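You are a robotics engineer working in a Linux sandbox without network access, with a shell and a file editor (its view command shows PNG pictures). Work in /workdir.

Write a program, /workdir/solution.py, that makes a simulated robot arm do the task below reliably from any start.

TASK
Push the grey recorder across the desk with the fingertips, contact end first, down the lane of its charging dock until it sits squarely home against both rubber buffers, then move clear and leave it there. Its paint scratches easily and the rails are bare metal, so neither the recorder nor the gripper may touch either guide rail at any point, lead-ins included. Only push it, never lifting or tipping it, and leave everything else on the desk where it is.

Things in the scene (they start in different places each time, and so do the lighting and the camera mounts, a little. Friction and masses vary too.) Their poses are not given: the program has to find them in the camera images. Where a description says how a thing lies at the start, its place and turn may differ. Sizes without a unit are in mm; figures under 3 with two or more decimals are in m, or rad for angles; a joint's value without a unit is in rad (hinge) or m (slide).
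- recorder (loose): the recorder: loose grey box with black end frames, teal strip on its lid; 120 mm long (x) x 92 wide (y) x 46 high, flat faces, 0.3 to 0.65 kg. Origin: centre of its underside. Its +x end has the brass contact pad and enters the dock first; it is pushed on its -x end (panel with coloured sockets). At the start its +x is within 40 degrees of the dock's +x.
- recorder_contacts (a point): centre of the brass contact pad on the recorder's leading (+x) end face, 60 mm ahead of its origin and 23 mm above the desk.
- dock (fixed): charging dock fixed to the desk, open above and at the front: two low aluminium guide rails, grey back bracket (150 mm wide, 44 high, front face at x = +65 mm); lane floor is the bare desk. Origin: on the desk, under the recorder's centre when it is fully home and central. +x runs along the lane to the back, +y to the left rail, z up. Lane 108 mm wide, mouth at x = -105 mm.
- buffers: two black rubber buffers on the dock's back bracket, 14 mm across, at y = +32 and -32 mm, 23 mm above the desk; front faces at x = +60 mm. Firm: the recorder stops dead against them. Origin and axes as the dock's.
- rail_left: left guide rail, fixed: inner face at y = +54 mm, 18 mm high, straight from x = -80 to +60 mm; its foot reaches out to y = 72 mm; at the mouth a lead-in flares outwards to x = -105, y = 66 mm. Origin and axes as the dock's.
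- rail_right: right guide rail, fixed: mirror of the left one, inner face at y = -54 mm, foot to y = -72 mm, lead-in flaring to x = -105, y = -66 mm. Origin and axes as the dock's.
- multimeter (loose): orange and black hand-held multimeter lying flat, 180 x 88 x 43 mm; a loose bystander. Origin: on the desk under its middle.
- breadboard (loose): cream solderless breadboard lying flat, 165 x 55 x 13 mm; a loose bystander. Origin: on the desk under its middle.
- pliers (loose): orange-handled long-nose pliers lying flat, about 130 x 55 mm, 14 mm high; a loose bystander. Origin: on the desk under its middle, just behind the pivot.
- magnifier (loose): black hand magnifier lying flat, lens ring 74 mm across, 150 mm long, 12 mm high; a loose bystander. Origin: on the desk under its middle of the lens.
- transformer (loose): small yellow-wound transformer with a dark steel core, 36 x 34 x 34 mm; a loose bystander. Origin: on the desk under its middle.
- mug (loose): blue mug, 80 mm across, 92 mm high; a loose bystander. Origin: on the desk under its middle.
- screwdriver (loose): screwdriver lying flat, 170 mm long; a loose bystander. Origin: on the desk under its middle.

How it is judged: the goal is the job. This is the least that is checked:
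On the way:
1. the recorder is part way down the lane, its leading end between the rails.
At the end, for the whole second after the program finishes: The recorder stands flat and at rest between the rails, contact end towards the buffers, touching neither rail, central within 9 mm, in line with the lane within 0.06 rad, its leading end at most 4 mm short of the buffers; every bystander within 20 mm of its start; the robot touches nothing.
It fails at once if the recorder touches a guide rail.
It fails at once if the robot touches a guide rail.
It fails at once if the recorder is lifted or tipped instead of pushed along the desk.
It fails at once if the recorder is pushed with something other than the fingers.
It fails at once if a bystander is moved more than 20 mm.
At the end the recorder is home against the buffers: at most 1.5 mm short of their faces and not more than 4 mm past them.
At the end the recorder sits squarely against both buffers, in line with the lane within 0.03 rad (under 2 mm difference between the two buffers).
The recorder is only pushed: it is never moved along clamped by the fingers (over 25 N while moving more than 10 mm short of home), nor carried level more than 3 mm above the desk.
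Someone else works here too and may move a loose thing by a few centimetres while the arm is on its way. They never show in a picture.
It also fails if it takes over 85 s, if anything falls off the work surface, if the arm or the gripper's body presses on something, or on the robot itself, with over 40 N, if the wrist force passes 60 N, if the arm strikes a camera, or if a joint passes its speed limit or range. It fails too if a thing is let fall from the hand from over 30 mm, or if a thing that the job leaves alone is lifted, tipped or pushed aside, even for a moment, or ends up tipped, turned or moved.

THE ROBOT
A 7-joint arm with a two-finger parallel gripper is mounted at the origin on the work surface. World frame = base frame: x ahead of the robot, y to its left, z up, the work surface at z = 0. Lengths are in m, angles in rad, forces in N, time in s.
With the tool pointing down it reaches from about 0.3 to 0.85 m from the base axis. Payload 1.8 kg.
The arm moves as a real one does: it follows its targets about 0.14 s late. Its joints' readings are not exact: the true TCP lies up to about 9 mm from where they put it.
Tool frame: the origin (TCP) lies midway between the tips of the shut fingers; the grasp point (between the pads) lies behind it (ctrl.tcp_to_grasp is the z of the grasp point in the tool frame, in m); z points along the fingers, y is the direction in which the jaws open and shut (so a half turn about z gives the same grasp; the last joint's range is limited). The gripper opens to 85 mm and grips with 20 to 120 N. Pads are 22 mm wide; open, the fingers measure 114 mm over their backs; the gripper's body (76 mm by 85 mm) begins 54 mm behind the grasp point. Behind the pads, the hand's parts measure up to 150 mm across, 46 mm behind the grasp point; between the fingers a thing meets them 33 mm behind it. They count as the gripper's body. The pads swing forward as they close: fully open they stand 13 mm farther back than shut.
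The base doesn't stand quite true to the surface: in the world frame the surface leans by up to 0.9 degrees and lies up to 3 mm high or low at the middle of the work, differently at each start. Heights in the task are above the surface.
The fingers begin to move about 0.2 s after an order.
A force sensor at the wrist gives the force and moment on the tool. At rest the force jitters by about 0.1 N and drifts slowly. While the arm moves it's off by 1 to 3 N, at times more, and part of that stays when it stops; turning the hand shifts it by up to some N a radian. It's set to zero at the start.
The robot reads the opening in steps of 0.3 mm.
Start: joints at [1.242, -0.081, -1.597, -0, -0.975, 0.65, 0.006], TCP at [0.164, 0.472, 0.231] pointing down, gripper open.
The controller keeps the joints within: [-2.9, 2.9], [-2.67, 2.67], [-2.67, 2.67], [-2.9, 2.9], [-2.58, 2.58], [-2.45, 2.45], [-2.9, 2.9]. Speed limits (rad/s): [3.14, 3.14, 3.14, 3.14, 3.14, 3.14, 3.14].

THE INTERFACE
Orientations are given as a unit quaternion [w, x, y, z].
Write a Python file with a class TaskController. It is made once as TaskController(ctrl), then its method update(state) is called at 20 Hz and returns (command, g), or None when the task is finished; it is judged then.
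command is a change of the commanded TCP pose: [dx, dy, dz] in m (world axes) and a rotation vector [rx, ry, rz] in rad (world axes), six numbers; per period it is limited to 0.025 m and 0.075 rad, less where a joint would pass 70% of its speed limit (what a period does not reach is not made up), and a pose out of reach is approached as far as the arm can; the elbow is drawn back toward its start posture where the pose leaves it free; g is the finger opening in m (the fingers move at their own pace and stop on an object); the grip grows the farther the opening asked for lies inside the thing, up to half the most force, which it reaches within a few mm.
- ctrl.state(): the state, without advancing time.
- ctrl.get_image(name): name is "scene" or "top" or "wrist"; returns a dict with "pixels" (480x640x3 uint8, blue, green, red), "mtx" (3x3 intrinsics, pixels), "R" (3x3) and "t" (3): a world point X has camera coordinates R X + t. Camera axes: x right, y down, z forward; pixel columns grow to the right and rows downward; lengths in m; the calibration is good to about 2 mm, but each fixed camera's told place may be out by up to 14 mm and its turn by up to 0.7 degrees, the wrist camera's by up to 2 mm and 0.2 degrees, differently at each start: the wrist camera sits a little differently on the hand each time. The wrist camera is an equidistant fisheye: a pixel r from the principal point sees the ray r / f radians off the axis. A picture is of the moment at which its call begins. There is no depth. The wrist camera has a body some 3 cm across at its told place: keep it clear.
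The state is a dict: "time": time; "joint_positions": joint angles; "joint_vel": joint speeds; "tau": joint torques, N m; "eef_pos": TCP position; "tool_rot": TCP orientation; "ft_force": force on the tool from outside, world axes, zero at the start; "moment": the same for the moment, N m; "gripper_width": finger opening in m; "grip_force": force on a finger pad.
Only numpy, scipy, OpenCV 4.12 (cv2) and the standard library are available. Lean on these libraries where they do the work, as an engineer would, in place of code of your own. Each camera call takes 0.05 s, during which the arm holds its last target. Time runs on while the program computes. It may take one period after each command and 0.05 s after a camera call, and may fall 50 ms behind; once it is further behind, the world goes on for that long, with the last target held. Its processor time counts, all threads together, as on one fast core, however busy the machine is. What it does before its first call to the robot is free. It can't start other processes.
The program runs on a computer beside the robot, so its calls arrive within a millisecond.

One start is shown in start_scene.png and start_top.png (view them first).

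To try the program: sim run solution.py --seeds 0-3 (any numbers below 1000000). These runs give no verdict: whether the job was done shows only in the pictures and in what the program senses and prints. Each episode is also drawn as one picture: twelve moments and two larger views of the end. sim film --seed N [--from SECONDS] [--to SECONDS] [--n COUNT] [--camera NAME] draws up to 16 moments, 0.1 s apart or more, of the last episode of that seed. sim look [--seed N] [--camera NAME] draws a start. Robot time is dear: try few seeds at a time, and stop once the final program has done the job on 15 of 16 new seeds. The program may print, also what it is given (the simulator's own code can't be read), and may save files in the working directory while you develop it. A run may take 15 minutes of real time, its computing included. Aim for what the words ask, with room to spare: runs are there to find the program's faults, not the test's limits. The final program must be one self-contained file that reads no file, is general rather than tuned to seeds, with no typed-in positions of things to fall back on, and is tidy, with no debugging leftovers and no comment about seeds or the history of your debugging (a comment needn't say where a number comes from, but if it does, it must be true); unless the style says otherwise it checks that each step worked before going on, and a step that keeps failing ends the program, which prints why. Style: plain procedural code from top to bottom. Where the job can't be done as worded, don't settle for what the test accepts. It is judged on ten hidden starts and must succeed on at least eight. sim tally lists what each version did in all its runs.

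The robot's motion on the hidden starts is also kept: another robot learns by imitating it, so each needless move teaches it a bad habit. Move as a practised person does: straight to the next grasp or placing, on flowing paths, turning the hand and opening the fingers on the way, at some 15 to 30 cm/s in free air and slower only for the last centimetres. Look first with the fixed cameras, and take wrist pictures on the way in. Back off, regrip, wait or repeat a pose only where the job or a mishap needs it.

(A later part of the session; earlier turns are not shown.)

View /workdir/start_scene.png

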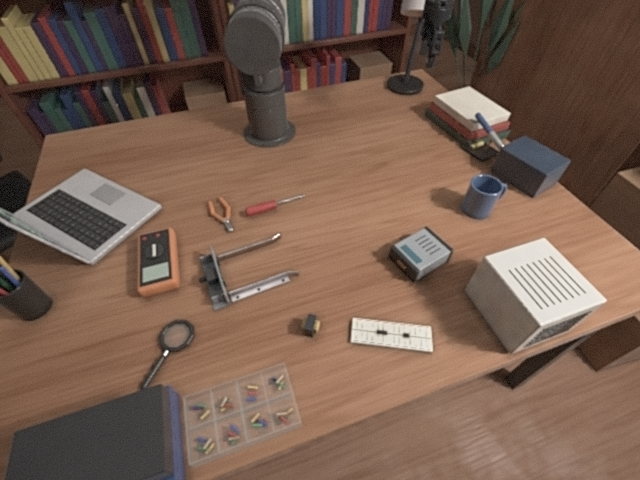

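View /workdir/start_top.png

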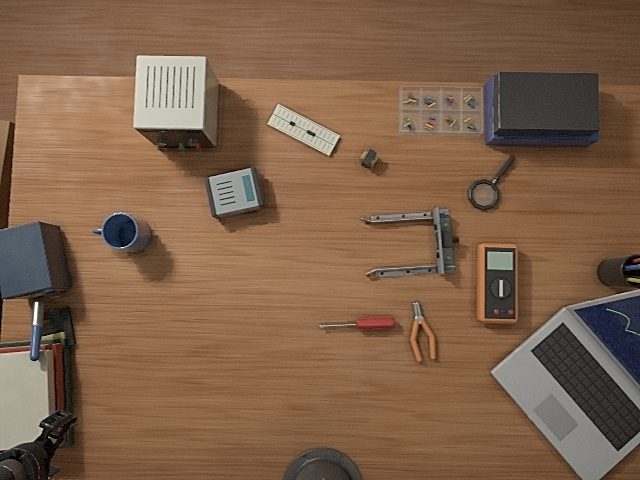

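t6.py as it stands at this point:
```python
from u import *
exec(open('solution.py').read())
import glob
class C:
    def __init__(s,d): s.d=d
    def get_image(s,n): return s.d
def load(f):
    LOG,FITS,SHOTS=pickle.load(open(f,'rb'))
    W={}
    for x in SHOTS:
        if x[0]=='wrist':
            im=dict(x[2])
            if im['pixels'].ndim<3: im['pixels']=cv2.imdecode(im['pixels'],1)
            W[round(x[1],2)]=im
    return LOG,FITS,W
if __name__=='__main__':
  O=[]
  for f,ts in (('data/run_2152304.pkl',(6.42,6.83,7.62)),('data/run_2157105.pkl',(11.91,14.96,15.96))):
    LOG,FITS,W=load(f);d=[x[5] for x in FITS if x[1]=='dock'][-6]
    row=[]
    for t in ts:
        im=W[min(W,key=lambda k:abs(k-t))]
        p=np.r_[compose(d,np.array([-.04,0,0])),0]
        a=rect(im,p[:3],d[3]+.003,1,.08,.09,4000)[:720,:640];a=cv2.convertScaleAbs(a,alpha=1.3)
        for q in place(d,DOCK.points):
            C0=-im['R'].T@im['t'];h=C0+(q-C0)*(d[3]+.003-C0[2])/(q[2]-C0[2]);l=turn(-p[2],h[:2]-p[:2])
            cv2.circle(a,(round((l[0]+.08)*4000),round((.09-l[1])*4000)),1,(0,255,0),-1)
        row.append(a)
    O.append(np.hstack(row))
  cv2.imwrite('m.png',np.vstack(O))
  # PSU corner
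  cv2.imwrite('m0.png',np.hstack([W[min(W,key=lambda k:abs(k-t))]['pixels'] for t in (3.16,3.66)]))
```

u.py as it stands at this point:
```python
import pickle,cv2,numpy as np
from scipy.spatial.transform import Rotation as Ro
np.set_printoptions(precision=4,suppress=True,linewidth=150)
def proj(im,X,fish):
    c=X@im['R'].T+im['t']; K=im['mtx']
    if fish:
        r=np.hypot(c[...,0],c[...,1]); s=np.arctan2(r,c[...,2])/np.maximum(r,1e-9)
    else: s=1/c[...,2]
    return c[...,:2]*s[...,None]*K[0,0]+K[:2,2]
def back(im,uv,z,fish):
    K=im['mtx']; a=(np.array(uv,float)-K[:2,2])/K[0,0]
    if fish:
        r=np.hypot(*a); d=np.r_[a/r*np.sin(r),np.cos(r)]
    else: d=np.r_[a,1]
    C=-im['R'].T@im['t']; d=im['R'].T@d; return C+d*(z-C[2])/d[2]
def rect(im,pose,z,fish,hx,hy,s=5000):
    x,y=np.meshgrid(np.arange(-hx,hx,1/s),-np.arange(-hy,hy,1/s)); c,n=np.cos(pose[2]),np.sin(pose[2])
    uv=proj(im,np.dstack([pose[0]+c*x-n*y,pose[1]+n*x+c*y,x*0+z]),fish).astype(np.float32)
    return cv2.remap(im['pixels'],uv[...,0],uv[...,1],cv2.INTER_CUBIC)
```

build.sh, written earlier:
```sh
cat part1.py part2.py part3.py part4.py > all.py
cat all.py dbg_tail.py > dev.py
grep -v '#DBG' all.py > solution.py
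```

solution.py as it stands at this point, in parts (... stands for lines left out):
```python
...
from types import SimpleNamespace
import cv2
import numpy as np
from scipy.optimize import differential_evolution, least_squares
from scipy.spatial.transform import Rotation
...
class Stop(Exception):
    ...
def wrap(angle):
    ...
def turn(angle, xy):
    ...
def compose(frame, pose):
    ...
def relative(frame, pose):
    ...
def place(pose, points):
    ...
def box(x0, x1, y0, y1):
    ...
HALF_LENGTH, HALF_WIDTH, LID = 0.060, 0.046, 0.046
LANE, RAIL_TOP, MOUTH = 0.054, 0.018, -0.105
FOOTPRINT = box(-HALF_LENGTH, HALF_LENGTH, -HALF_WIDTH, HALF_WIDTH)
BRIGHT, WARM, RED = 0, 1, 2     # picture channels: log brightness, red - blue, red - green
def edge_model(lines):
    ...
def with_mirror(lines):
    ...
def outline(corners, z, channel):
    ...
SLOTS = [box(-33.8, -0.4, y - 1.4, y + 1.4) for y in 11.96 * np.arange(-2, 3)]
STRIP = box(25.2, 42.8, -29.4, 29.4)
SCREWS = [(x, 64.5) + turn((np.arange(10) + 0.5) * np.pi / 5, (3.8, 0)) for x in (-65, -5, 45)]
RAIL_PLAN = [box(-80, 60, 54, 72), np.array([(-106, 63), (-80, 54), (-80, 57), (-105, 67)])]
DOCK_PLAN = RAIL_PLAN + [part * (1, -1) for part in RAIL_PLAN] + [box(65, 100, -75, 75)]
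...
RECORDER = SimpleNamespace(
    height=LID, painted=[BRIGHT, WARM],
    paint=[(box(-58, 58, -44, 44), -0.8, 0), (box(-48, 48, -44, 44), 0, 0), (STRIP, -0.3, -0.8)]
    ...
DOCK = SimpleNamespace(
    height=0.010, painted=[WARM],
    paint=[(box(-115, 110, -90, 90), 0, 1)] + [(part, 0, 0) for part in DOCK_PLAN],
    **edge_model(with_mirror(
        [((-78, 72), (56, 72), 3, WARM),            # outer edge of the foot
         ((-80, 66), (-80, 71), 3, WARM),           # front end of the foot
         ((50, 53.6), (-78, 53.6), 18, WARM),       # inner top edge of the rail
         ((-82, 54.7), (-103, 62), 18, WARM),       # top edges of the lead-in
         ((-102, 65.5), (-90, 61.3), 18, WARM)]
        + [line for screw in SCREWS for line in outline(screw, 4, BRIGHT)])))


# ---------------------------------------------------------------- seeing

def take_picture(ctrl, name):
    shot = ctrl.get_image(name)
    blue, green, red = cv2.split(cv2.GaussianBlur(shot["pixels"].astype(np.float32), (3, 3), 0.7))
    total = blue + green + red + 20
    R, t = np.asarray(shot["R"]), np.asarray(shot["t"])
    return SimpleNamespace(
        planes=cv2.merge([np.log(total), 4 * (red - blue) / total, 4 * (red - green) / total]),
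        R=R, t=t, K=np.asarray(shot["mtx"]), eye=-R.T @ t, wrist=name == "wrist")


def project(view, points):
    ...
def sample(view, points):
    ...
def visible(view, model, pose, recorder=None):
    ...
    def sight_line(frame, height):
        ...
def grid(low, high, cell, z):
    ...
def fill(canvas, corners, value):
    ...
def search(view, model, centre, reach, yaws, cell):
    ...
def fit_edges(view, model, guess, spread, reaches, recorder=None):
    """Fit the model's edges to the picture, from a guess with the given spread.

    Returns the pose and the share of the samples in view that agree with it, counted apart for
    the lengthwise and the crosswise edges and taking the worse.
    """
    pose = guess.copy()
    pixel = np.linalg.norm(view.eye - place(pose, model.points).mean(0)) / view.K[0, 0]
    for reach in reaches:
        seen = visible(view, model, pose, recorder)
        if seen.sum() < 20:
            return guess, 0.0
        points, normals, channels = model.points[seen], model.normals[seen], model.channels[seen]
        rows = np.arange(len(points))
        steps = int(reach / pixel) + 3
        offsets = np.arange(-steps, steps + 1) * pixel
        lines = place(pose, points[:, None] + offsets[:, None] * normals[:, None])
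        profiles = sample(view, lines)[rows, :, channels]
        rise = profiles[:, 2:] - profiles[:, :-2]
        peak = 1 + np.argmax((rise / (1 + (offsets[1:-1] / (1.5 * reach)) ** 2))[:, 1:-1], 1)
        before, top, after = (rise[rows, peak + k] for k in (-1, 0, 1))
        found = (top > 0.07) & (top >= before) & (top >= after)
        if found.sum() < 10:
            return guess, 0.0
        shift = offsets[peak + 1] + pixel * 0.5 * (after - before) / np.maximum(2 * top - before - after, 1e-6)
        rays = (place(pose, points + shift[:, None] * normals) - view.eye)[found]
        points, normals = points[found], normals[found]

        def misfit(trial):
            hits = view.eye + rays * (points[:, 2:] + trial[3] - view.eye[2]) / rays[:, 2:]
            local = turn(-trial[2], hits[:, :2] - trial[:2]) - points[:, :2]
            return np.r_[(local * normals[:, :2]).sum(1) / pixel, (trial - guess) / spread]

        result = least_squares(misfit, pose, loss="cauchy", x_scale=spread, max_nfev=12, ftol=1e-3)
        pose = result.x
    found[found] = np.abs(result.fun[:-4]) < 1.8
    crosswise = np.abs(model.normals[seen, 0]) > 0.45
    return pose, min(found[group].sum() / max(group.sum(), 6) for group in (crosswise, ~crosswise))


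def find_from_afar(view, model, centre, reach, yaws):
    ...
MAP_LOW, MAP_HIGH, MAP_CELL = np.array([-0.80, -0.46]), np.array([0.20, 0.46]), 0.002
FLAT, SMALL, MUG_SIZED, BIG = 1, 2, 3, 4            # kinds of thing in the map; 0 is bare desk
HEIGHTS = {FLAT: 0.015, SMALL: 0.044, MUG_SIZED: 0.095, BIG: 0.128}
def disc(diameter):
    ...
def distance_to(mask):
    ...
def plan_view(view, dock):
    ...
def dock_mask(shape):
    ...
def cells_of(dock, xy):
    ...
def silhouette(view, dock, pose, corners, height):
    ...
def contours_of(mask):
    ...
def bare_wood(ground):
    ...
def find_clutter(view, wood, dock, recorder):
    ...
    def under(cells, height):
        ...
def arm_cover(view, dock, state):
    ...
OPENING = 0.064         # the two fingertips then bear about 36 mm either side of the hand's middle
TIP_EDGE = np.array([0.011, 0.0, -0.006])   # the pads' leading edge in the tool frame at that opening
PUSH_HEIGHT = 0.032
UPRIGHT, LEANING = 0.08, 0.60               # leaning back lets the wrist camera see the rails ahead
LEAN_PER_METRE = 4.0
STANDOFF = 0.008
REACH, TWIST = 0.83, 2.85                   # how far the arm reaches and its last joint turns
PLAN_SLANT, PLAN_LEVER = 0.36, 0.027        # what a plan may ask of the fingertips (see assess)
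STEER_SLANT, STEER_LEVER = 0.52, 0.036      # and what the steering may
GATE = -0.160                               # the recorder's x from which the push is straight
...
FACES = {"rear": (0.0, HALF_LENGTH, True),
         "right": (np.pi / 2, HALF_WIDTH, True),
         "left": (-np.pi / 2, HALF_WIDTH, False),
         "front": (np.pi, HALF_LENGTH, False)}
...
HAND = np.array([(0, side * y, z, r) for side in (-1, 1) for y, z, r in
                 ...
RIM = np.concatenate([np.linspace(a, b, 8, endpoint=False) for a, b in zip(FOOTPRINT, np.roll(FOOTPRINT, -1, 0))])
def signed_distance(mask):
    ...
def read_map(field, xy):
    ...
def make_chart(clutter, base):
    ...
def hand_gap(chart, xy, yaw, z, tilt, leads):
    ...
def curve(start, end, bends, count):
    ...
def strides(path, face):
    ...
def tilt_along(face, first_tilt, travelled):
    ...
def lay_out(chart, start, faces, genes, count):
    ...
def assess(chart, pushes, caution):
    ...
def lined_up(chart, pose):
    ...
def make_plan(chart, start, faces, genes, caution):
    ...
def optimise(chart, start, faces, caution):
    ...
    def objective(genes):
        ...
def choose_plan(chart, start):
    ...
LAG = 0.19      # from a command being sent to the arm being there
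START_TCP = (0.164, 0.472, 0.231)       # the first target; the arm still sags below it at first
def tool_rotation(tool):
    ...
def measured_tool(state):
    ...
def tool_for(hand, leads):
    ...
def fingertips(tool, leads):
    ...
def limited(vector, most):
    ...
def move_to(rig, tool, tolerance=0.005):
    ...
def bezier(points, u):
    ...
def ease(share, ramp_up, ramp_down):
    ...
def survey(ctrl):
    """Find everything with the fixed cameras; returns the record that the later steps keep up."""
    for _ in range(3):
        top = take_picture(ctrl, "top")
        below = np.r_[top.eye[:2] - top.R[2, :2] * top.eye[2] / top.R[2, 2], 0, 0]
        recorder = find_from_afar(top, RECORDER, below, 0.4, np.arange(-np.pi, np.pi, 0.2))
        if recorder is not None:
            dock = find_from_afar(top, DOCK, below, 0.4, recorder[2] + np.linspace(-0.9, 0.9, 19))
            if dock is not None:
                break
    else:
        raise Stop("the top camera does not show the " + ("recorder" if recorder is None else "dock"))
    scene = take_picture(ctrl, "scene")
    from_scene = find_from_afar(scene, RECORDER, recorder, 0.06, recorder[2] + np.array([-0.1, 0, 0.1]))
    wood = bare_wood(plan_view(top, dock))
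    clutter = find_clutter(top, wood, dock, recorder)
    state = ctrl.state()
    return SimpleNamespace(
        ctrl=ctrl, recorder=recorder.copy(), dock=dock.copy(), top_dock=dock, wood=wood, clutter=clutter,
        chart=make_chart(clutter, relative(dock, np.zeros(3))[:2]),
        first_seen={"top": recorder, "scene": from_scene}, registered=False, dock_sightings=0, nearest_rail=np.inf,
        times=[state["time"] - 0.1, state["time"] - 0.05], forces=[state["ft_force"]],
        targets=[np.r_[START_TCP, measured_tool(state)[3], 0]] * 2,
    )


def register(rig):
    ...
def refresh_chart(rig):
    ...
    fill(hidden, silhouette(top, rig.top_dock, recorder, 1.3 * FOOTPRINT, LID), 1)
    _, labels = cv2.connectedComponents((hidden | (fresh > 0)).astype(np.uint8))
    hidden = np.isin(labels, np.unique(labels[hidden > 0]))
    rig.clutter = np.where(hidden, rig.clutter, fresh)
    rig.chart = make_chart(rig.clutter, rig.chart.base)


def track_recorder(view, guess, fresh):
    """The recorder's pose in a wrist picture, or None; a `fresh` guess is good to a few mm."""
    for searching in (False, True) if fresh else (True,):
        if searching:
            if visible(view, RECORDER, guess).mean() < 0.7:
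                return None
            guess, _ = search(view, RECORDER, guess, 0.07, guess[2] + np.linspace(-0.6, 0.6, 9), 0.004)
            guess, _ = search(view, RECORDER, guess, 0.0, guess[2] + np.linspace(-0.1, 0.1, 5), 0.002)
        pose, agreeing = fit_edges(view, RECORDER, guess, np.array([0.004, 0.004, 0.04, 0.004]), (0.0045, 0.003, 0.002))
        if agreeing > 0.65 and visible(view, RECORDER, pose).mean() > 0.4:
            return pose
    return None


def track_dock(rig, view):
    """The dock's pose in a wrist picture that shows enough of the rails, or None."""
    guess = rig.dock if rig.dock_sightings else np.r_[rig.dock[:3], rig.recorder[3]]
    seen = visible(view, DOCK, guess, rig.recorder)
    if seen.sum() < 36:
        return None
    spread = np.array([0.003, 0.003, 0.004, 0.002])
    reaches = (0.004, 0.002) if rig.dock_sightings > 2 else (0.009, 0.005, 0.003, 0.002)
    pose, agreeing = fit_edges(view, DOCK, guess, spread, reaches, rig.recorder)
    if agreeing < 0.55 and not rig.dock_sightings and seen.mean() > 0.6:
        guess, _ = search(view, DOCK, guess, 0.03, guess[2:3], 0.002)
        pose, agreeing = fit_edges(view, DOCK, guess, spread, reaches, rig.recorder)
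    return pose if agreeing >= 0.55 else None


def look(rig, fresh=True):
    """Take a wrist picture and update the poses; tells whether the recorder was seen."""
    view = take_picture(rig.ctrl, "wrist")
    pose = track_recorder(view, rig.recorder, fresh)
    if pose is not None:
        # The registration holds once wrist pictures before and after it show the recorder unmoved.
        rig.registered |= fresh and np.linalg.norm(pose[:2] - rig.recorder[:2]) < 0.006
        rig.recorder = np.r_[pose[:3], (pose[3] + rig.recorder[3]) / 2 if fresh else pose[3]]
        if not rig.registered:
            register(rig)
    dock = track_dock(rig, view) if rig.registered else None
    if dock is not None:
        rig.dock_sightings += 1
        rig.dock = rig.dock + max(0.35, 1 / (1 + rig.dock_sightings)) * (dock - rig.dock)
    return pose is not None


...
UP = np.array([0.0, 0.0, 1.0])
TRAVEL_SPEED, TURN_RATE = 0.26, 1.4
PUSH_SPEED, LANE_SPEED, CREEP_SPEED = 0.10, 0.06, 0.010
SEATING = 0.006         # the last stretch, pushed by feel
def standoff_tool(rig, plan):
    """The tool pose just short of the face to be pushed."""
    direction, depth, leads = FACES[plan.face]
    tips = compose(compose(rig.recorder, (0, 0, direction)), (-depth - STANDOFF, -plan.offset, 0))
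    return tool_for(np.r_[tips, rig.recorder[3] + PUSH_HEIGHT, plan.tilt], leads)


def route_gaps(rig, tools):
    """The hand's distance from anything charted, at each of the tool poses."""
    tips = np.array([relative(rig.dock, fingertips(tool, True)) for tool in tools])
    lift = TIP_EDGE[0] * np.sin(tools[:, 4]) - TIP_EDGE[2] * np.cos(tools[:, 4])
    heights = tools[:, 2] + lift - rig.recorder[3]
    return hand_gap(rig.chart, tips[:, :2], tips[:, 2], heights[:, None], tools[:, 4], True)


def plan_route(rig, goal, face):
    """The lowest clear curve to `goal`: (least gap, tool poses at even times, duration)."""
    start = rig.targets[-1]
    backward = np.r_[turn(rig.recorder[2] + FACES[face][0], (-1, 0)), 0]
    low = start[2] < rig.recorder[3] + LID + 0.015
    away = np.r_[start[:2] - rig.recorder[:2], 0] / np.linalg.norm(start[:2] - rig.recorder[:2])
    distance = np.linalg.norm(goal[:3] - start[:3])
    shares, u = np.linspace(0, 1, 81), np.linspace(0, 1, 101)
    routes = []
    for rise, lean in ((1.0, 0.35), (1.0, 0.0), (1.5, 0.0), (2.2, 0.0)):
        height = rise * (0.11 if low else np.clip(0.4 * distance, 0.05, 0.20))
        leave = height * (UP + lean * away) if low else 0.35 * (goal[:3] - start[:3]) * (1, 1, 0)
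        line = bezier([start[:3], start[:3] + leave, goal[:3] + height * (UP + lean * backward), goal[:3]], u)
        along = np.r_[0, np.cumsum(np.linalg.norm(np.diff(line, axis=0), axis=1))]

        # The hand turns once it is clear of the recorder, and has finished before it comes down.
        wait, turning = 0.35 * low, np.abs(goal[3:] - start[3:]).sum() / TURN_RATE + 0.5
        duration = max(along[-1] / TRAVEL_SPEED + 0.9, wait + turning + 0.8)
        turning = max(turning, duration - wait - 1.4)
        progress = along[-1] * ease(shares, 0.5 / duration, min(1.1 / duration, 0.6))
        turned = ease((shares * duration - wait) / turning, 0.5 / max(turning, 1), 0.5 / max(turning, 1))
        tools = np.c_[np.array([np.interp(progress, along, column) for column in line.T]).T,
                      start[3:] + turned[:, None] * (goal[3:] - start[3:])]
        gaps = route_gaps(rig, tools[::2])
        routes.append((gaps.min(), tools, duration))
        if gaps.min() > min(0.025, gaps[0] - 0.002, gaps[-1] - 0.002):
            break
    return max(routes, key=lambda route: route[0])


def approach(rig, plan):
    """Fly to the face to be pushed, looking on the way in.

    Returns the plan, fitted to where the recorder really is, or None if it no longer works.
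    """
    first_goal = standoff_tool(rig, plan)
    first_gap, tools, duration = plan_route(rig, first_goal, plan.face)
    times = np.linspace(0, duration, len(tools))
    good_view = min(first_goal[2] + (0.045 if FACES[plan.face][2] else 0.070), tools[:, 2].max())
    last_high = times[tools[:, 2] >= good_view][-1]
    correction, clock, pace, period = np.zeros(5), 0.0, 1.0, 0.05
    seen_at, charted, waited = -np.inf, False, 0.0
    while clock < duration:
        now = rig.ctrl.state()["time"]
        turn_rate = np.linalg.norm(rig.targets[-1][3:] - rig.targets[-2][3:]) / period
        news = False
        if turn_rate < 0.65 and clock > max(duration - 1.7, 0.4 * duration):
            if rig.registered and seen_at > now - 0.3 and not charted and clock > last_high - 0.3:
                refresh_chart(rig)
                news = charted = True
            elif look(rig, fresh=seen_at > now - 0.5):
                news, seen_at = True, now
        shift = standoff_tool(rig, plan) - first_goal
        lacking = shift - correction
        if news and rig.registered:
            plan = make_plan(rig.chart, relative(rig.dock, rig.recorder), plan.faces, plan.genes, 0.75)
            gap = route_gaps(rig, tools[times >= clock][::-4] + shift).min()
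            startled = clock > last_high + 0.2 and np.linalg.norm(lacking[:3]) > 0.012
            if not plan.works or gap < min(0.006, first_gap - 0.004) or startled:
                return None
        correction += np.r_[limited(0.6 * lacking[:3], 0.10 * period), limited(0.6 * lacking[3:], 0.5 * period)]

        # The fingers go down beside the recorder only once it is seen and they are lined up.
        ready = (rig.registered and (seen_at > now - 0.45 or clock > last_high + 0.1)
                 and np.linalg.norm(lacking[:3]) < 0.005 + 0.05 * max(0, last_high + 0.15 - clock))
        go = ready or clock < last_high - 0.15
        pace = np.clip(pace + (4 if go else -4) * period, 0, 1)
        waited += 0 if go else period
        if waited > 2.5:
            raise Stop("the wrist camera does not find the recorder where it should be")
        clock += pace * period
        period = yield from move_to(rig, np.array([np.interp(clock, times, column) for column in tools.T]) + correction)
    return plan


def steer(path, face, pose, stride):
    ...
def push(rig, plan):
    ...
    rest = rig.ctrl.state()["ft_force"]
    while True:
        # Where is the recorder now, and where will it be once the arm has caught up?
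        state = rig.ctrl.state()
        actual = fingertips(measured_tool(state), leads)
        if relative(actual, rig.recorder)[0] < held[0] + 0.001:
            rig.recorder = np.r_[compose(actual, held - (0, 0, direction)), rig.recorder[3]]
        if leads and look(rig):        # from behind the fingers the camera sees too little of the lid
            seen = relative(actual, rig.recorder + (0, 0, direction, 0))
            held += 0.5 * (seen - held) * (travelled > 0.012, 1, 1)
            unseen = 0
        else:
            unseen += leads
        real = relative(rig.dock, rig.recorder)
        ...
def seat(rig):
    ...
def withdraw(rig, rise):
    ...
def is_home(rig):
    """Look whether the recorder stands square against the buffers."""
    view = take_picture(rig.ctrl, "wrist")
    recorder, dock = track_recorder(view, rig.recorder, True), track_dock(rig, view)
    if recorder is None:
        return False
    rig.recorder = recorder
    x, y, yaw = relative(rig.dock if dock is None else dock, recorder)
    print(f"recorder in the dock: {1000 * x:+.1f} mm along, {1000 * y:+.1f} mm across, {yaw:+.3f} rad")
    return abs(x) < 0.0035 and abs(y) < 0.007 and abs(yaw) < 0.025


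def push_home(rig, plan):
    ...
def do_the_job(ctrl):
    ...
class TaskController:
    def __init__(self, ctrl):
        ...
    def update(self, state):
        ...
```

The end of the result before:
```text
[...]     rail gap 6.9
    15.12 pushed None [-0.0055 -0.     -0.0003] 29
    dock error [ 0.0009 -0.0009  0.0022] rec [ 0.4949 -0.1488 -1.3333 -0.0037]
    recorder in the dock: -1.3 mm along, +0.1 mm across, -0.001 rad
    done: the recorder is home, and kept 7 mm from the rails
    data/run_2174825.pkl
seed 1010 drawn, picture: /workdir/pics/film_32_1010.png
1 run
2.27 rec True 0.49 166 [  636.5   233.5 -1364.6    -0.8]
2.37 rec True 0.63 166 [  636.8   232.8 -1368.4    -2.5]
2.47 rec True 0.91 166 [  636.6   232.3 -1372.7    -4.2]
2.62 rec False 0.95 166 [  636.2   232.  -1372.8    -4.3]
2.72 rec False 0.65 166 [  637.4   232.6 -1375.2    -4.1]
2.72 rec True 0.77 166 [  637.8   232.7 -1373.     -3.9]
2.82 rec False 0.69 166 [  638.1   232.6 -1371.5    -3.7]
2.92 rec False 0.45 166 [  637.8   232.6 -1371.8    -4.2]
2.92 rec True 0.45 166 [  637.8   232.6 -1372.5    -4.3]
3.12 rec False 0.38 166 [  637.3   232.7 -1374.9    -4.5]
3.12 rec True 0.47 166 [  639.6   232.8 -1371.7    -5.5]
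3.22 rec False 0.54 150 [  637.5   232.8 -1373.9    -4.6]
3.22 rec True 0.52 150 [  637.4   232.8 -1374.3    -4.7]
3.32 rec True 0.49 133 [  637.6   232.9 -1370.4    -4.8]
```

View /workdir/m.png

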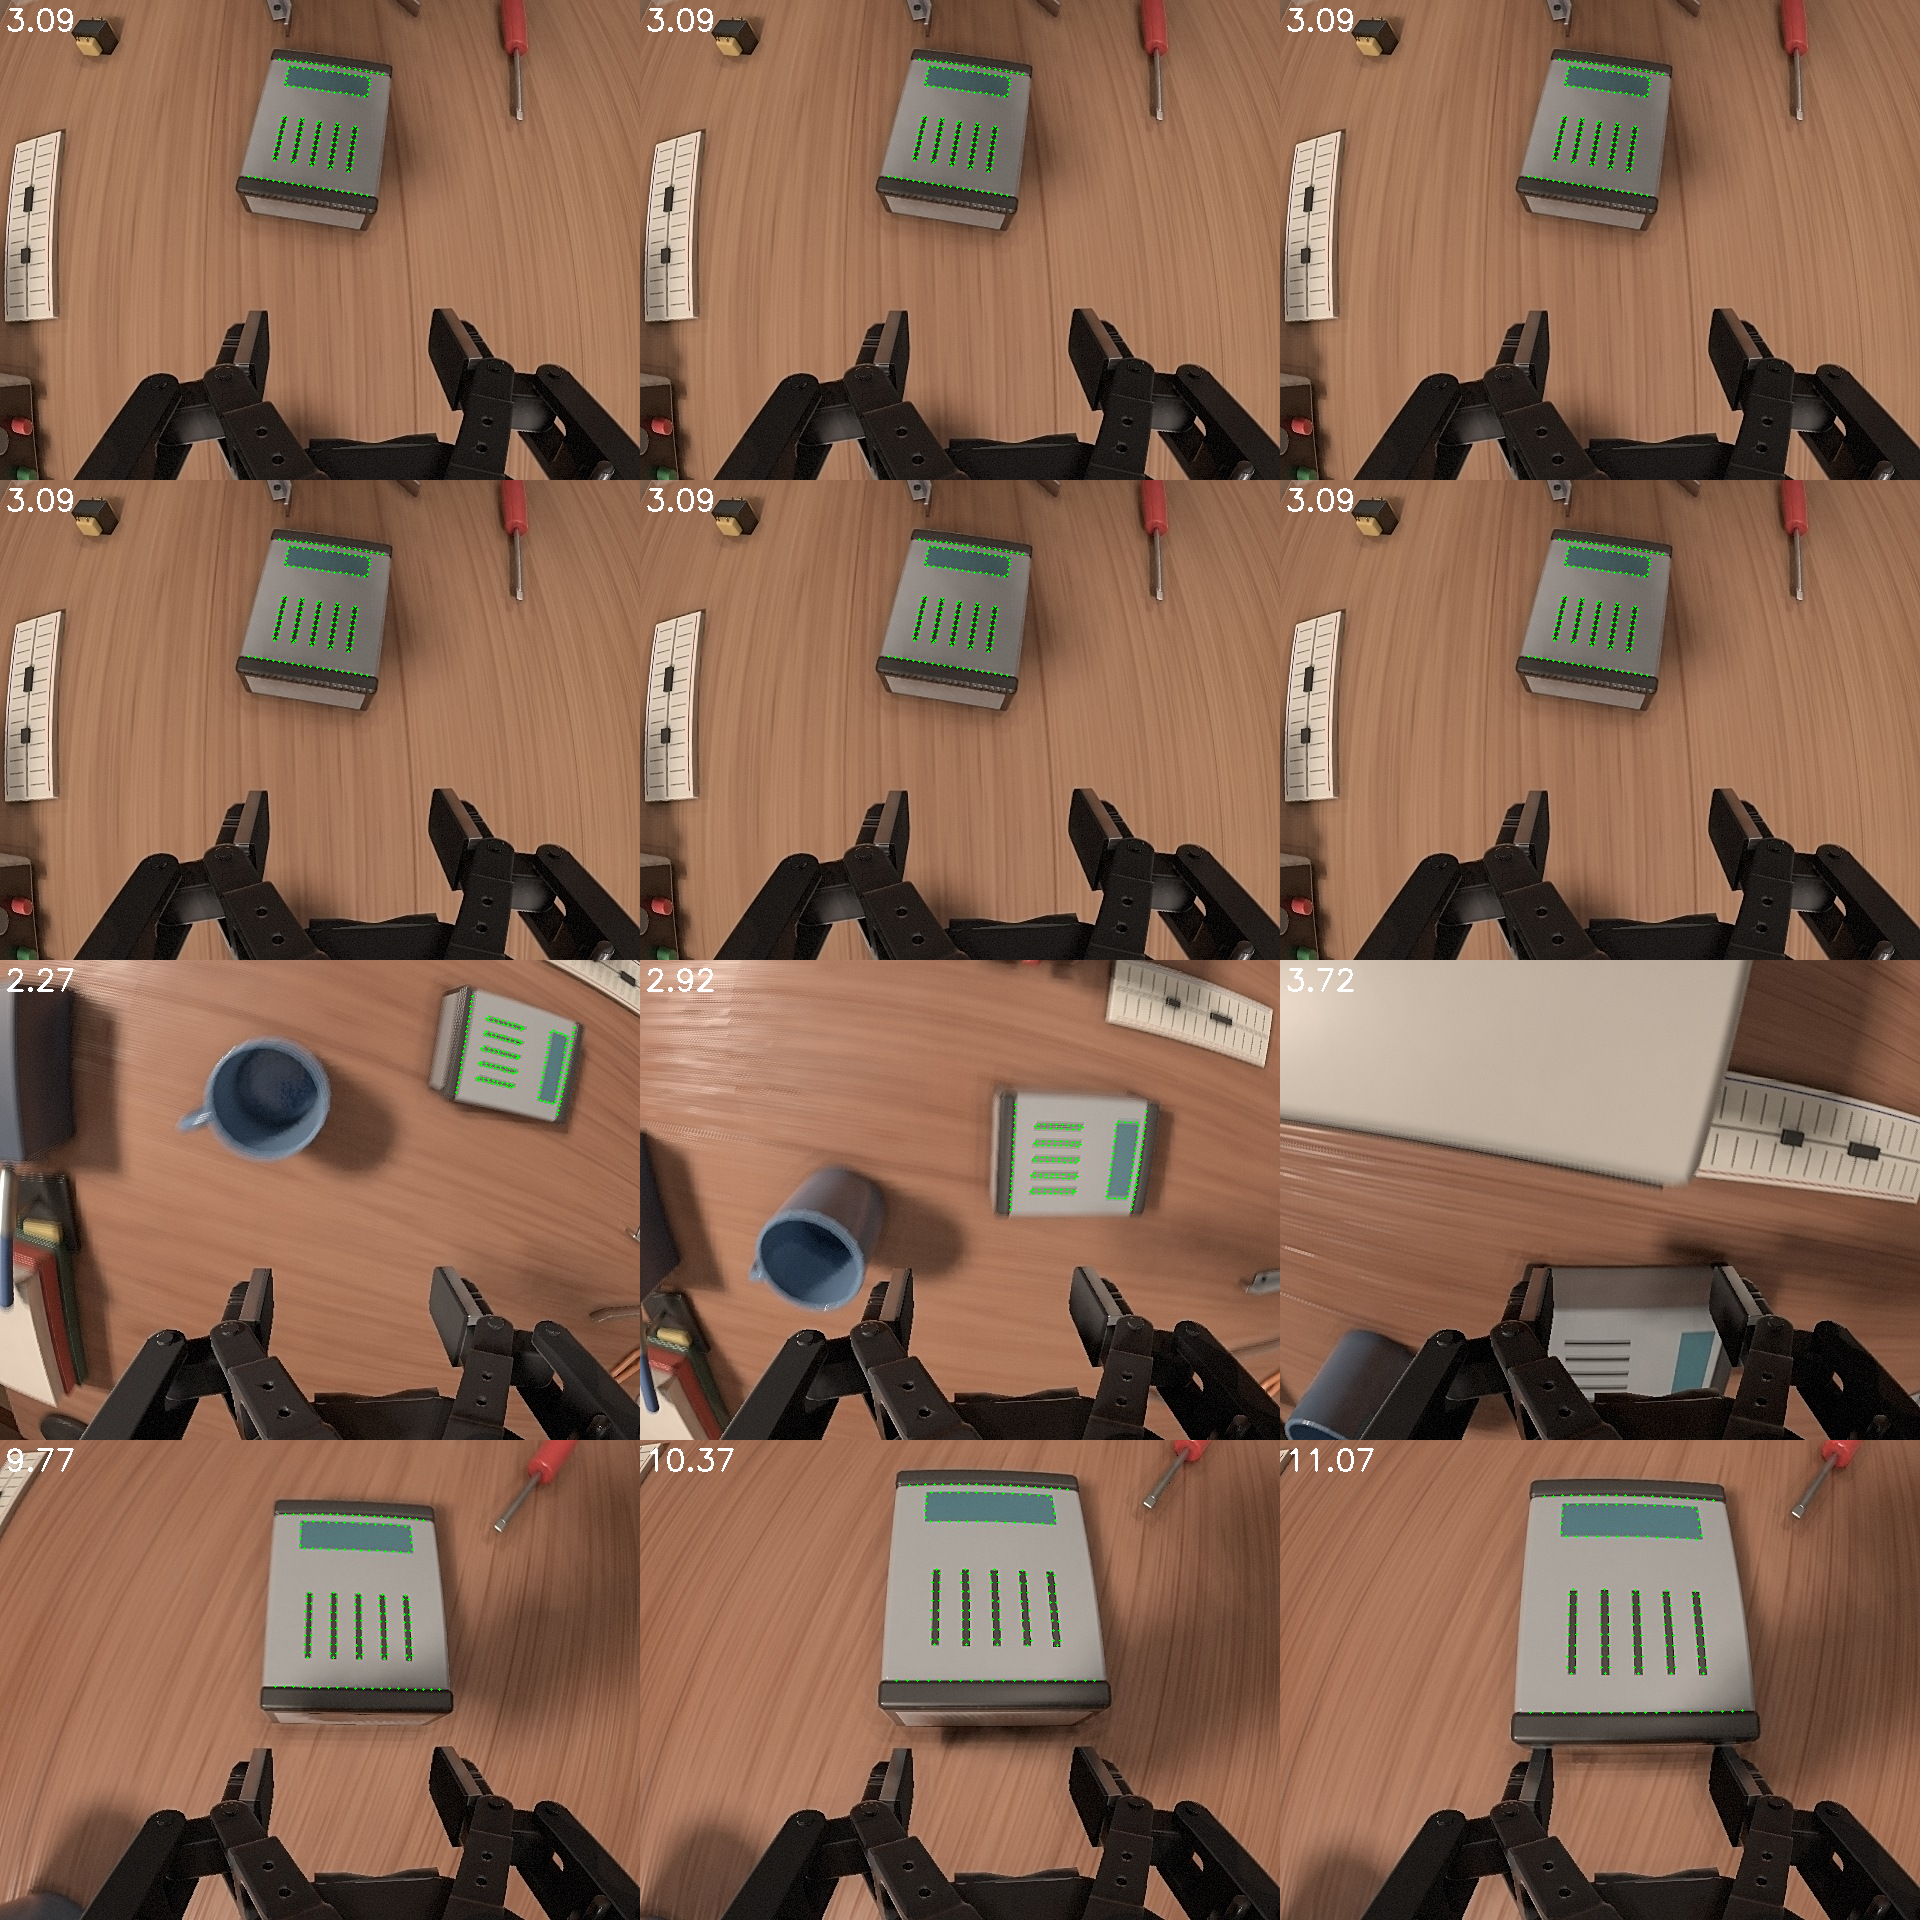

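```bash
cd /workdir; cat > t11.py <<'E'
import t6,re
from t6 import *
LOG,FITS,W=load('data/run_2174825.pkl')
src=open('solution.py').read()
for thr in (1.8,3.0):
    G={};exec(src.replace('[:-4]) < 1.8',f'[:-4]) < {thr}'),G);R=G['RECORDER'];D=G['DOCK']
    true=np.array([.6381,.2326,-1.3715,-.0039]);sp=np.array([0.004, 0.004, 0.04, 0.004])
    print('thr',thr)
    for t in [t for t in W if t<3.8]:
        v=G['take_picture'](C(W[t]),'wrist')
        g,sc=G['search'](v,R,true+[.02,-.02,0,.004],.07,true[2]+np.linspace(-.6,.6,9),.004);g,sc=G['search'](v,R,g,0,g[2]+np.linspace(-.1,.1,5),.002)
        p,a=G['fit_edges'](v,R,g,sp,(.0045,.003,.002))
        bad=max(b for q,b in [G['fit_edges'](v,R,np.r_[compose(true,np.array(o)),true[3]],sp,(.0045,.003,.002)) for o in ((0,.012,0),(0,-.012,0),(.015,0,0),(-.018,0,0),(.02,.024,0),(0,.036,0))] if np.linalg.norm(q[:2]-true[:2])>.005 or b==0)
        print(t,'vis %.2f score %.2f agree %.2f wrong-lock %.2f'%(G['visible'](v,R,true).mean(),sc,a,bad),((p-true)*1000).round(1))
    d=[x[5] for x in FITS if x[1]=='dock'][-6];ok=[];bad=[]
    for x in FITS:
        if x[1]!='dock':continue
        rec=[y[5] for y in FITS if y[1]=='rec' and y[0]<=x[0]][-1];v=G['take_picture'](C(W[round(x[0],2)]),'wrist');s2=np.array([0.003, 0.003, 0.004, 0.002]);re_=(0.009, 0.005, 0.003, 0.002)
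        ok.append(G['fit_edges'](v,D,d+[.003,.003,0,0],s2,re_,rec)[1])
        bad.append(max([b for q,b in [G['fit_edges'](v,D,np.r_[compose(d,np.array(o)),d[3]],s2,re_,rec) for o in ((0,.016,0),(0,-.016,0),(.015,0,0),(-.018,0,0),(.03,.004,0))] if np.linalg.norm(q[:2]-d[:2])>.005]+[0]))
    print(np.round(ok,2),'\nwrong max',max(bad))
E
python3 t11.py
```

```text
thr 1.8
2.27 vis 1.00 score 0.84 agree 0.60 wrong-lock 0.56 [-1.6  1.1  4.7  3.8]
2.37 vis 1.00 score 0.84 agree 0.71 wrong-lock 0.63 [-1.3  0.2  2.9  1.7]
2.47 vis 1.00 score 0.84 agree 0.90 wrong-lock 0.68 [-1.4 -0.3 -0.7 -0.4]
2.62 vis 1.00 score 0.85 agree 0.86 wrong-lock 0.69 [-1.9 -0.5 -2.8 -0.3]
2.72 vis 1.00 score 0.82 agree 0.66 wrong-lock 0.51 [ 0.2  0.2  1.7 -0. ]
2.82 vis 1.00 score 0.82 agree 0.72 wrong-lock 0.62 [-0.2  0.   0.7  0. ]
2.92 vis 1.00 score 0.79 agree 0.51 wrong-lock 0.39 [-0.4 -0.  -1.6 -0.4]
3.12 vis 1.00 score 0.74 agree 0.50 wrong-lock 0.34 [ 1.4  0.2 -4.4 -1.5]
3.22 vis 0.90 score 0.65 agree 0.45 wrong-lock 0.39 [ 1.4  0.3 -2.8 -1.3]
3.32 vis 0.80 score 0.55 agree 0.38 wrong-lock 0.36 [ 1.6  0.6  2.7 -1.1]
3.42 vis 0.75 score 0.56 agree 0.59 wrong-lock 0.45 [ 0.7  0.6 -1.6 -0.3]
3.52 vis 0.64 score 0.62 agree 0.51 wrong-lock 0.48 [ 5.   2.8 -6.5  4. ]
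3.62 vis 0.52 score 0.48 agree 0.49 wrong-lock 0.49 [16.7  5.5 12.9  4. ]
3.72 vis 0.36 score 0.37 agree 0.33 wrong-lock 0.88 [36.2  9.  15.   0.1]
[0.42 0.83 0.58 0.7  0.62 0.75 0.67 0.64 0.88 0.76 0.91 0.94 0.9  0.92 0.73 0.84 0.78 0.91 0.91 0.87 0.86 0.89 0.93 0.95 0.89 0.95 0.97 0.89 0.96
 1.   0.96] 
wrong max 0.5
thr 3.0
2.27 vis 1.00 score 0.84 agree 0.63 wrong-lock 0.58 [-1.6  1.1  4.7  3.8]
2.37 vis 1.00 score 0.84 agree 0.73 wrong-lock 0.63 [-1.3  0.2  2.9  1.7]
2.47 vis 1.00 score 0.84 agree 0.90 wrong-lock 0.68 [-1.4 -0.3 -0.7 -0.4]
2.62 vis 1.00 score 0.85 agree 0.86 wrong-lock 0.69 [-1.9 -0.5 -2.8 -0.3]
2.72 vis 1.00 score 0.82 agree 0.74 wrong-lock 0.57 [ 0.2  0.2  1.7 -0. ]
2.82 vis 1.00 score 0.82 agree 0.72 wrong-lock 0.62 [-0.2  0.   0.7  0. ]
2.92 vis 1.00 score 0.79 agree 0.68 wrong-lock 0.49 [-0.4 -0.  -1.6 -0.4]
3.12 vis 1.00 score 0.74 agree 0.52 wrong-lock 0.40 [ 1.4  0.2 -4.4 -1.5]
3.22 vis 0.90 score 0.65 agree 0.51 wrong-lock 0.55 [ 1.4  0.3 -2.8 -1.3]
3.32 vis 0.80 score 0.55 agree 0.48 wrong-lock 0.40 [ 1.6  0.6  2.7 -1.1]
3.42 vis 0.75 score 0.56 agree 0.74 wrong-lock 0.59 [ 0.7  0.6 -1.6 -0.3]
3.52 vis 0.64 score 0.62 agree 0.74 wrong-lock 0.61 [ 5.   2.8 -6.5  4. ]
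3.62 vis 0.52 score 0.48 agree 0.51 wrong-lock 0.54 [16.7  5.5 12.9  4. ]
3.72 vis 0.36 score 0.37 agree 0.33 wrong-lock 0.88 [36.2  9.  15.   0.1]
[0.5  0.83 0.67 0.7  0.62 0.88 0.78 0.93 0.94 0.82 0.91 0.94 0.9  0.92 0.73 0.89 0.83 0.93 0.93 0.91 0.9  0.94 0.93 0.95 0.89 0.97 0.97 0.89 0.96
 1.   0.96] 
wrong max 0.5
```

```bash
cd /workdir; python3 - <<'E'
def rep(s,a,b):
    assert a in s,a
    return s.replace(a,b)
s=open('part1.py').read()
s=rep(s,"[:-4]) < 1.8","[:-4]) < 2.4")
open('part1.py','w').write(s)
s=open('part4.py').read()
a=s.index('def track_recorder');b=s.index('def track_dock')
s=s[:a]+'''def track_recorder(view, guess, close):
    """The recorder's pose in a wrist picture, or None; a `close` guess is good to a few mm."""
    spread, reaches = np.array([0.004, 0.004, 0.04, 0.004]), (0.0045, 0.003, 0.002)
    if close:
        pose, agreeing = fit_edges(view, RECORDER, guess, spread, reaches)
        FITS.append((view.time, "rec", 0, round(agreeing, 2), visible(view, RECORDER, pose).sum(), pose))  #DBG
        if agreeing > 0.7:
            return pose
    if visible(view, RECORDER, guess).mean() < 0.5:
        return None
    guess, _ = search(view, RECORDER, guess, 0.07, guess[2] + np.linspace(-0.6, 0.6, 9), 0.004)
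    guess, score = search(view, RECORDER, guess, 0.0, guess[2] + np.linspace(-0.1, 0.1, 5), 0.002)
    pose, agreeing = fit_edges(view, RECORDER, guess, spread, reaches)
    FITS.append((view.time, "rec", round(score, 2), round(agreeing, 2), visible(view, RECORDER, pose).sum(), pose))  #DBG
    # Motion blur costs many of the edges, so here the template vouches for the fit.
    return pose if score > 0.5 and agreeing > 0.33 and visible(view, RECORDER, pose).mean() > 0.74 else None


'''+s[b:]
s=rep(s,"def look(rig, fresh=True):","def look(rig, close):")
s=rep(s,'''rig.recorder, fresh)
    if pose is not None:
        # The registration holds once wrist pictures before and after it show the recorder unmoved.
        rig.registered |= fresh and np.linalg.norm(pose[:2] - rig.recorder[:2]) < 0.006
        rig.recorder = np.r_[pose[:3], (pose[3] + rig.recorder[3]) / 2 if fresh else pose[3]]
        if not rig.registered:
''','''rig.recorder, close)
    if pose is not None:
        as_expected = rig.sighted and np.linalg.norm(pose[:2] - rig.recorder[:2]) < 0.006
        rig.recorder = np.r_[pose[:3], (pose[3] + rig.recorder[3]) / 2 if as_expected else pose[3]]
        # The registration holds once wrist pictures before and after it show the recorder unmoved.
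        rig.sighted, rig.registered = True, rig.registered or as_expected
        if not rig.registered:
''')
s=rep(s,'''        first_seen={"top": recorder, "scene": from_scene}, registered=False, dock_sightings=0, nearest_rail=np.inf,
''','''        first_seen={"top": recorder, "scene": from_scene}, sighted=False, registered=False,
        dock_sightings=0, nearest_rail=np.inf,
''')
s=rep(s,"look(rig, fresh=seen_at > now - 0.5)","look(rig, close=False)")
s=rep(s,"if leads and look(rig):        #","if leads and look(rig, close=True):     #")
s=rep(s,"track_recorder(view, rig.recorder, True), track_dock","track_recorder(view, rig.recorder, close=True), track_dock")
s=rep(s,'''    away = np.r_[start[:2] - rig.recorder[:2], 0] / np.linalg.norm(start[:2] - rig.recorder[:2])
''','''    away = limited(np.r_[start[:2] - rig.recorder[:2], 0] * 1000, 1)
''')
s=rep(s,'''        height = rise * (0.11 if low else np.clip(0.4 * distance, 0.05, 0.20))
        leave = height * (UP + lean * away) if low else 0.35 * (goal[:3] - start[:3]) * (1, 1, 0)
''','''        height = rise * np.clip(0.4 * distance, view_height(face) + 0.065, 0.20)
        leave = height * lean * away if low else 0.35 * (goal[:3] - start[:3]) * (1, 1, 0)
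        leave = leave + UP * max(0, goal[2] + height - start[2])
''')
s=rep(s,'''def route_gaps(''','''def view_height(face):
    """How far above the pushing height the wrist camera still sees the whole lid."""
    return 0.045 if FACES[face][2] else 0.105


def route_gaps(''')
s=rep(s,'''    good_view = min(first_goal[2] + (0.045 if FACES[plan.face][2] else 0.070), tools[:, 2].max())
    last_high = times[tools[:, 2] >= good_view][-1]
''','''    last_high = times[tools[:, 2] >= first_goal[2] + view_height(plan.face)][-1]
''')
s=rep(s,"if turn_rate < 0.65 and clock > max(duration - 1.7, 0.4 * duration):","if turn_rate < 0.65 and clock > last_high - 0.8:")
s=rep(s,"startled = clock > last_high + 0.2 and np.linalg.norm(lacking[:3]) > 0.012","startled = rig.targets[-1][2] < rig.recorder[3] + LID + 0.01 and np.linalg.norm(lacking[:3]) > 0.012")
s=rep(s,'''    away = limited(np.r_[start[:2] - rig.recorder[:2], 0] * 1000, 1)
''','''    away = np.r_[turn(np.arctan2(*(start[:2] - rig.recorder[:2])[::-1]), (1, 0)), 0]
''')
open('part4.py','w').write(s)
E
sh build.sh; python3 - <<'E'
# route sanity offline: all face-to-face / mid-air reroutes keep the hand off the recorder and turn before descending
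import sys; sys.path.insert(0,'/workdir')
import os; os.chdir('/workdir')
from u import *
exec(open('solution.py').read())
rec=np.array([.6,.1,-1.7,0]);dock=np.array([.55,-.2,-1.6,0])
cl=np.zeros((460,500),np.uint8);q=relative(dock,rec);fill(cl,(q[:2]+turn(q[2],FOOTPRINT)-MAP_LOW)/MAP_CELL,SMALL)
empty=make_chart(cl*0,np.zeros(2));HEIGHTS[SMALL]=.046;me=make_chart(cl,np.zeros(2));me.by_height=me.by_height[:1]
P=lambda f:SimpleNamespace(face=f,tilt=LEANING if f=='rear' else UPRIGHT,offset=0)
for a in FACES:
  for up in (0,.06,.1):
    o=[]
    for b in FACES:
        rig=SimpleNamespace(recorder=rec,dock=dock,chart=empty);s=standoff_tool(rig,P(a));s[2]+=up;rig.targets=[s];g=standoff_tool(rig,P(b))
        _,T,D=plan_route(rig,g,b);rig.chart=me;t=np.linspace(0,D,81);lh=t[T[:,2]>=g[2]+view_height(b)][-1];i=np.searchsorted(t,lh)
        o.append('%s gap %.0f D %.1f lh %.1f rot-left %.2f'%(b,route_gaps(rig,T).min()*1000,D,lh,abs(T[i,3]-g[3])))
    print(a,up,' | '.join(o))
E
for s in 1008 1010; do sim run dev.py --seeds $s | grep -v afar;python3 an.py - f | grep rec | head -22; done
```

```text
rear 0 rear gap 10 D 1.6 lh 0.9 rot-left 0.00 | right gap 8 D 3.1 lh 2.1 rot-left 0.07 | left gap 6 D 3.3 lh 1.8 rot-left 0.37 | front gap 7 D 2.3 lh 1.3 rot-left 0.00
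rear 0.06 rear gap 10 D 1.4 lh 0.7 rot-left 0.00 | right gap 8 D 2.8 lh 1.7 rot-left 0.06 | left gap 6 D 2.9 lh 1.5 rot-left 0.36 | front gap 7 D 2.1 lh 1.1 rot-left 0.00
rear 0.1 rear gap 10 D 1.4 lh 0.7 rot-left 0.00 | right gap 8 D 2.8 lh 1.7 rot-left 0.08 | left gap 6 D 2.9 lh 1.4 rot-left 0.43 | front gap 7 D 2.0 lh 1.0 rot-left 0.00
right 0 rear gap 8 D 3.1 lh 2.1 rot-left 0.07 | right gap 8 D 1.6 lh 0.9 rot-left 0.00 | left gap 6 D 2.2 lh 1.2 rot-left 0.00 | front gap 7 D 2.9 lh 1.6 rot-left 0.32
right 0.06 rear gap 10 D 2.8 lh 1.7 rot-left 0.06 | right gap 8 D 1.4 lh 0.7 rot-left 0.00 | left gap 6 D 2.0 lh 1.0 rot-left 0.00 | front gap 7 D 2.5 lh 1.3 rot-left 0.28
right 0.1 rear gap 10 D 2.8 lh 1.7 rot-left 0.08 | right gap 8 D 1.4 lh 0.7 rot-left 0.00 | left gap 6 D 2.0 lh 1.0 rot-left 0.00 | front gap 7 D 2.5 lh 1.2 rot-left 0.32
left 0 rear gap 6 D 3.3 lh 2.2 rot-left 0.07 | right gap 6 D 1.9 lh 1.2 rot-left 0.00 | left gap 6 D 1.9 lh 0.9 rot-left 0.00 | front gap 6 D 2.8 lh 1.5 rot-left 0.28
left 0.06 rear gap 10 D 2.9 lh 1.8 rot-left 0.08 | right gap 8 D 1.7 lh 1.1 rot-left 0.00 | left gap 6 D 1.8 lh 0.7 rot-left 0.00 | front gap 7 D 2.4 lh 1.2 rot-left 0.24
left 0.1 rear gap 10 D 2.9 lh 1.8 rot-left 0.08 | right gap 8 D 1.7 lh 1.0 rot-left 0.00 | left gap 6 D 1.7 lh 0.7 rot-left 0.00 | front gap 7 D 2.4 lh 1.2 rot-left 0.27
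front 0 rear gap 7 D 2.1 lh 1.4 rot-left 0.00 | right gap 7 D 2.9 lh 1.9 rot-left 0.04 | left gap 6 D 2.8 lh 1.5 rot-left 0.28 | front gap 7 D 1.9 lh 0.9 rot-left 0.00
front 0.06 rear gap 10 D 1.8 lh 1.1 rot-left 0.00 | right gap 8 D 2.5 lh 1.6 rot-left 0.04 | left gap 6 D 2.4 lh 1.2 rot-left 0.24 | front gap 7 D 1.8 lh 0.7 rot-left 0.00
front 0.1 rear gap 10 D 1.8 lh 1.1 rot-left 0.00 | right gap 8 D 2.5 lh 1.6 rot-left 0.04 | left gap 6 D 2.4 lh 1.2 rot-left 0.31 | front gap 7 D 1.7 lh 0.7 rot-left 0.00
seed 1008: ran (8.82 s, 0.42 s of it while the program computed)
  peaks (forces smoothed over 0.04 s; joint_speed as a share of its limit): {'wrist_N': 2.13, 'joint_speed': 0.51}; upsets: ['recorder was moved 19 mm at 2.5 s']
  printed:
    0.29 ('rear',) [-0.2395  0.0558 -0.4383] -> [-0.16  0.    0.  ] tilt 0.60
    route [0.067] 3.87
    register top [ 0.0071  0.0173 -0.0093] offset [-0.0201 -0.0043  0.0035  0.0001]
    plan broke False 0.07617847585988641 False [-0.2259  0.0684 -0.4443]
    3.52 ('left', 'rear') [-0.2259  0.0684 -0.4443] -> [-0.2409  0.0285 -0.4067] tilt 0.08
    route [0.066] 2.87
    stopped: the wrist camera does not find the recorder where it should be
    data/run_2176001.pkl
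seed 1008 drawn, picture: /workdir/pics/film_33_1008.png
1 run
3.09 rec 0.87 0.91 166 [  541.1    82.8 -1768.9     0.1]
3.24 rec 0.88 0.87 166 [  541.1    82.8 -1769.2    -0.1]
4.97 rec 0.41 0.11 131 [  550.4   148.8 -2309.5     0.4]
5.07 rec 0.38 0.06 131 [  549.    136.  -2225.2    -2.1]
5.17 rec 0.42 0.97 121 [  540.4    84.3 -1769.8    -2. ]
5.27 rec 0.44 0.95 121 [  540.3    84.4 -1769.6    -2.2]
5.37 rec 0.42 0.94 119 [  540.     84.5 -1770.9    -2.7]
5.47 rec 0.4 0.99 118 [  540.2    84.5 -1769.2    -2.5]
5.57 rec 0.39 0.94 118 [  540.2    84.4 -1769.     -2.4]
5.67 rec 0.39 0.89 118 [  540.1    84.5 -1769.1    -2.6]
5.77 rec 0.4 0.94 118 [  540.2    84.5 -1768.8    -2.4]
5.87 rec 0.41 0.94 118 [  540.2    84.4 -1769.5    -2.3]
5.97 rec 0.39 0.94 118 [  540.2    84.4 -1769.4    -2.3]
6.07 rec 0.41 0.99 118 [  540.1    84.5 -1770.2    -2.4]
6.17 rec 0.41 0.94 118 [  540.1    84.5 -1769.3    -2.5]
6.27 rec 0.4 0.97 118 [  540.3    84.4 -1768.6    -2.3]
6.37 rec 0.4 0.97 118 [  540.2    84.4 -1769.1    -2.3]
6.47 rec 0.41 0.94 118 [  540.2    84.4 -1769.1    -2.3]
6.57 rec 0.4 0.97 118 [  540.3    84.4 -1768.8    -2.3]
6.67 rec 0.39 0.91 118 [  540.3    84.4 -1768.3    -2.2]
6.77 rec 0.41 0.94 118 [  540.2    84.4 -1769.     -2.4]
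6.87 rec 0.4 0.94 118 [  540.3    84.4 -1768.3    -2.3]
seed 1010: ran (18.24 s, 0.34 s of it while the program computed)
  peaks (forces smoothed over 0.04 s; joint_speed as a share of its limit): {'wrist_N': 15.19, 'joint_speed': 0.57}
  printed:
    0.44 ('left', 'rear') [-0.3384  0.2262 -0.0347] -> [-0.2914  0.0069  0.0958] tilt 0.08
    route [0.033] 3.54
    register top [ 0.0002  0.0001 -0.0027] offset [ 0.0002 -0.0028 -0.0087  0.0024]
    pushing on the left face
    4.09 push [-0.3364  0.2284 -0.0389] [ 0.6377  0.233  -1.3735 -0.0051]
    held [46.   1.4  0. ] [46.   1.4  0. ] j7 0.29
    rail gap 127.6
    7.04 pushed None [-0.2908  0.0093  0.0946] 0
    7.19 ('rear',) [-0.2908  0.0093  0.0946] -> [-0.16  0.    0.  ] tilt 0.60
    route [0.11] 3.26
    pushing on the rear face
    10.54 push [-0.2905  0.0111  0.0975] [ 0.4372  0.1375 -1.2371 -0.0033]
    held [58.1 -1.  -1.6] [60.  -0.5  3.5] j7 2.33
    rail gap 6.7
    15.09 pushed None [-0.0057 -0.      0.0001] 28
    dock error [0.003  0.     0.0021] rec [ 0.4949 -0.1488 -1.3346 -0.0037]
    recorder in the dock: -1.3 mm along, +0.0 mm across, -0.002 rad
    done: the recorder is home, and kept 7 mm from the rails
    data/run_2177163.pkl
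seed 1010 drawn, picture: /workdir/pics/film_34_1010.png
1 run
2.14 rec 0.81 0.54 166 [  635.2   234.3 -1380.8     2.5]
2.29 rec 0.83 0.82 166 [  635.4   232.  -1375.     -4. ]
2.39 rec 0.85 0.78 166 [  636.6   232.6 -1376.3    -2.9]
2.49 rec 0.84 0.76 166 [  637.3   233.4 -1369.4    -0.9]
2.59 rec 0.83 0.79 166 [  637.3   232.6 -1373.6    -3.1]
2.69 rec 0.84 0.78 166 [  637.3   232.6 -1378.     -3.4]
2.89 rec 0.83 0.8 166 [  637.6   232.6 -1374.9    -4. ]
2.99 rec 0.81 0.59 166 [  637.9   232.7 -1374.6    -4.4]
3.09 rec 0.79 0.56 166 [  637.5   232.7 -1375.     -4.7]
3.19 rec 0.7 0.45 153 [  639.4   232.9 -1374.1    -5.3]
3.29 rec 0.59 0.6 138 [  639.6   233.  -1372.2    -5.6]
3.39 rec 0.59 0.46 127 [  637.7   233.  -1373.5    -5. ]
3.49 rec 0.65 0.48 106 [  639.9   233.7 -1376.2    -3.9]
3.59 rec 0.54 0.36 108 [  649.4   235.7 -1375.8    -5.3]
9.34 rec 0.83 0.89 166 [  436.5   137.4 -1245.     -3.5]
9.54 rec 0.84 0.95 166 [  437.1   137.3 -1242.     -3.3]
9.64 rec 0.83 0.96 166 [  436.8   137.3 -1241.9    -3.6]
9.74 rec 0.84 0.98 166 [  436.8   137.1 -1240.6    -3.7]
9.84 rec 0.84 0.98 166 [  437.1   137.3 -1238.3    -3.5]
9.94 rec 0.85 0.99 166 [  437.2   137.4 -1238.3    -3.3]
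10.04 rec 0.85 0.99 166 [  437.4   137.6 -1237.     -3.4]
10.14 rec 0.87 0.94 166 [  437.    137.2 -1238.4    -3.5]
```

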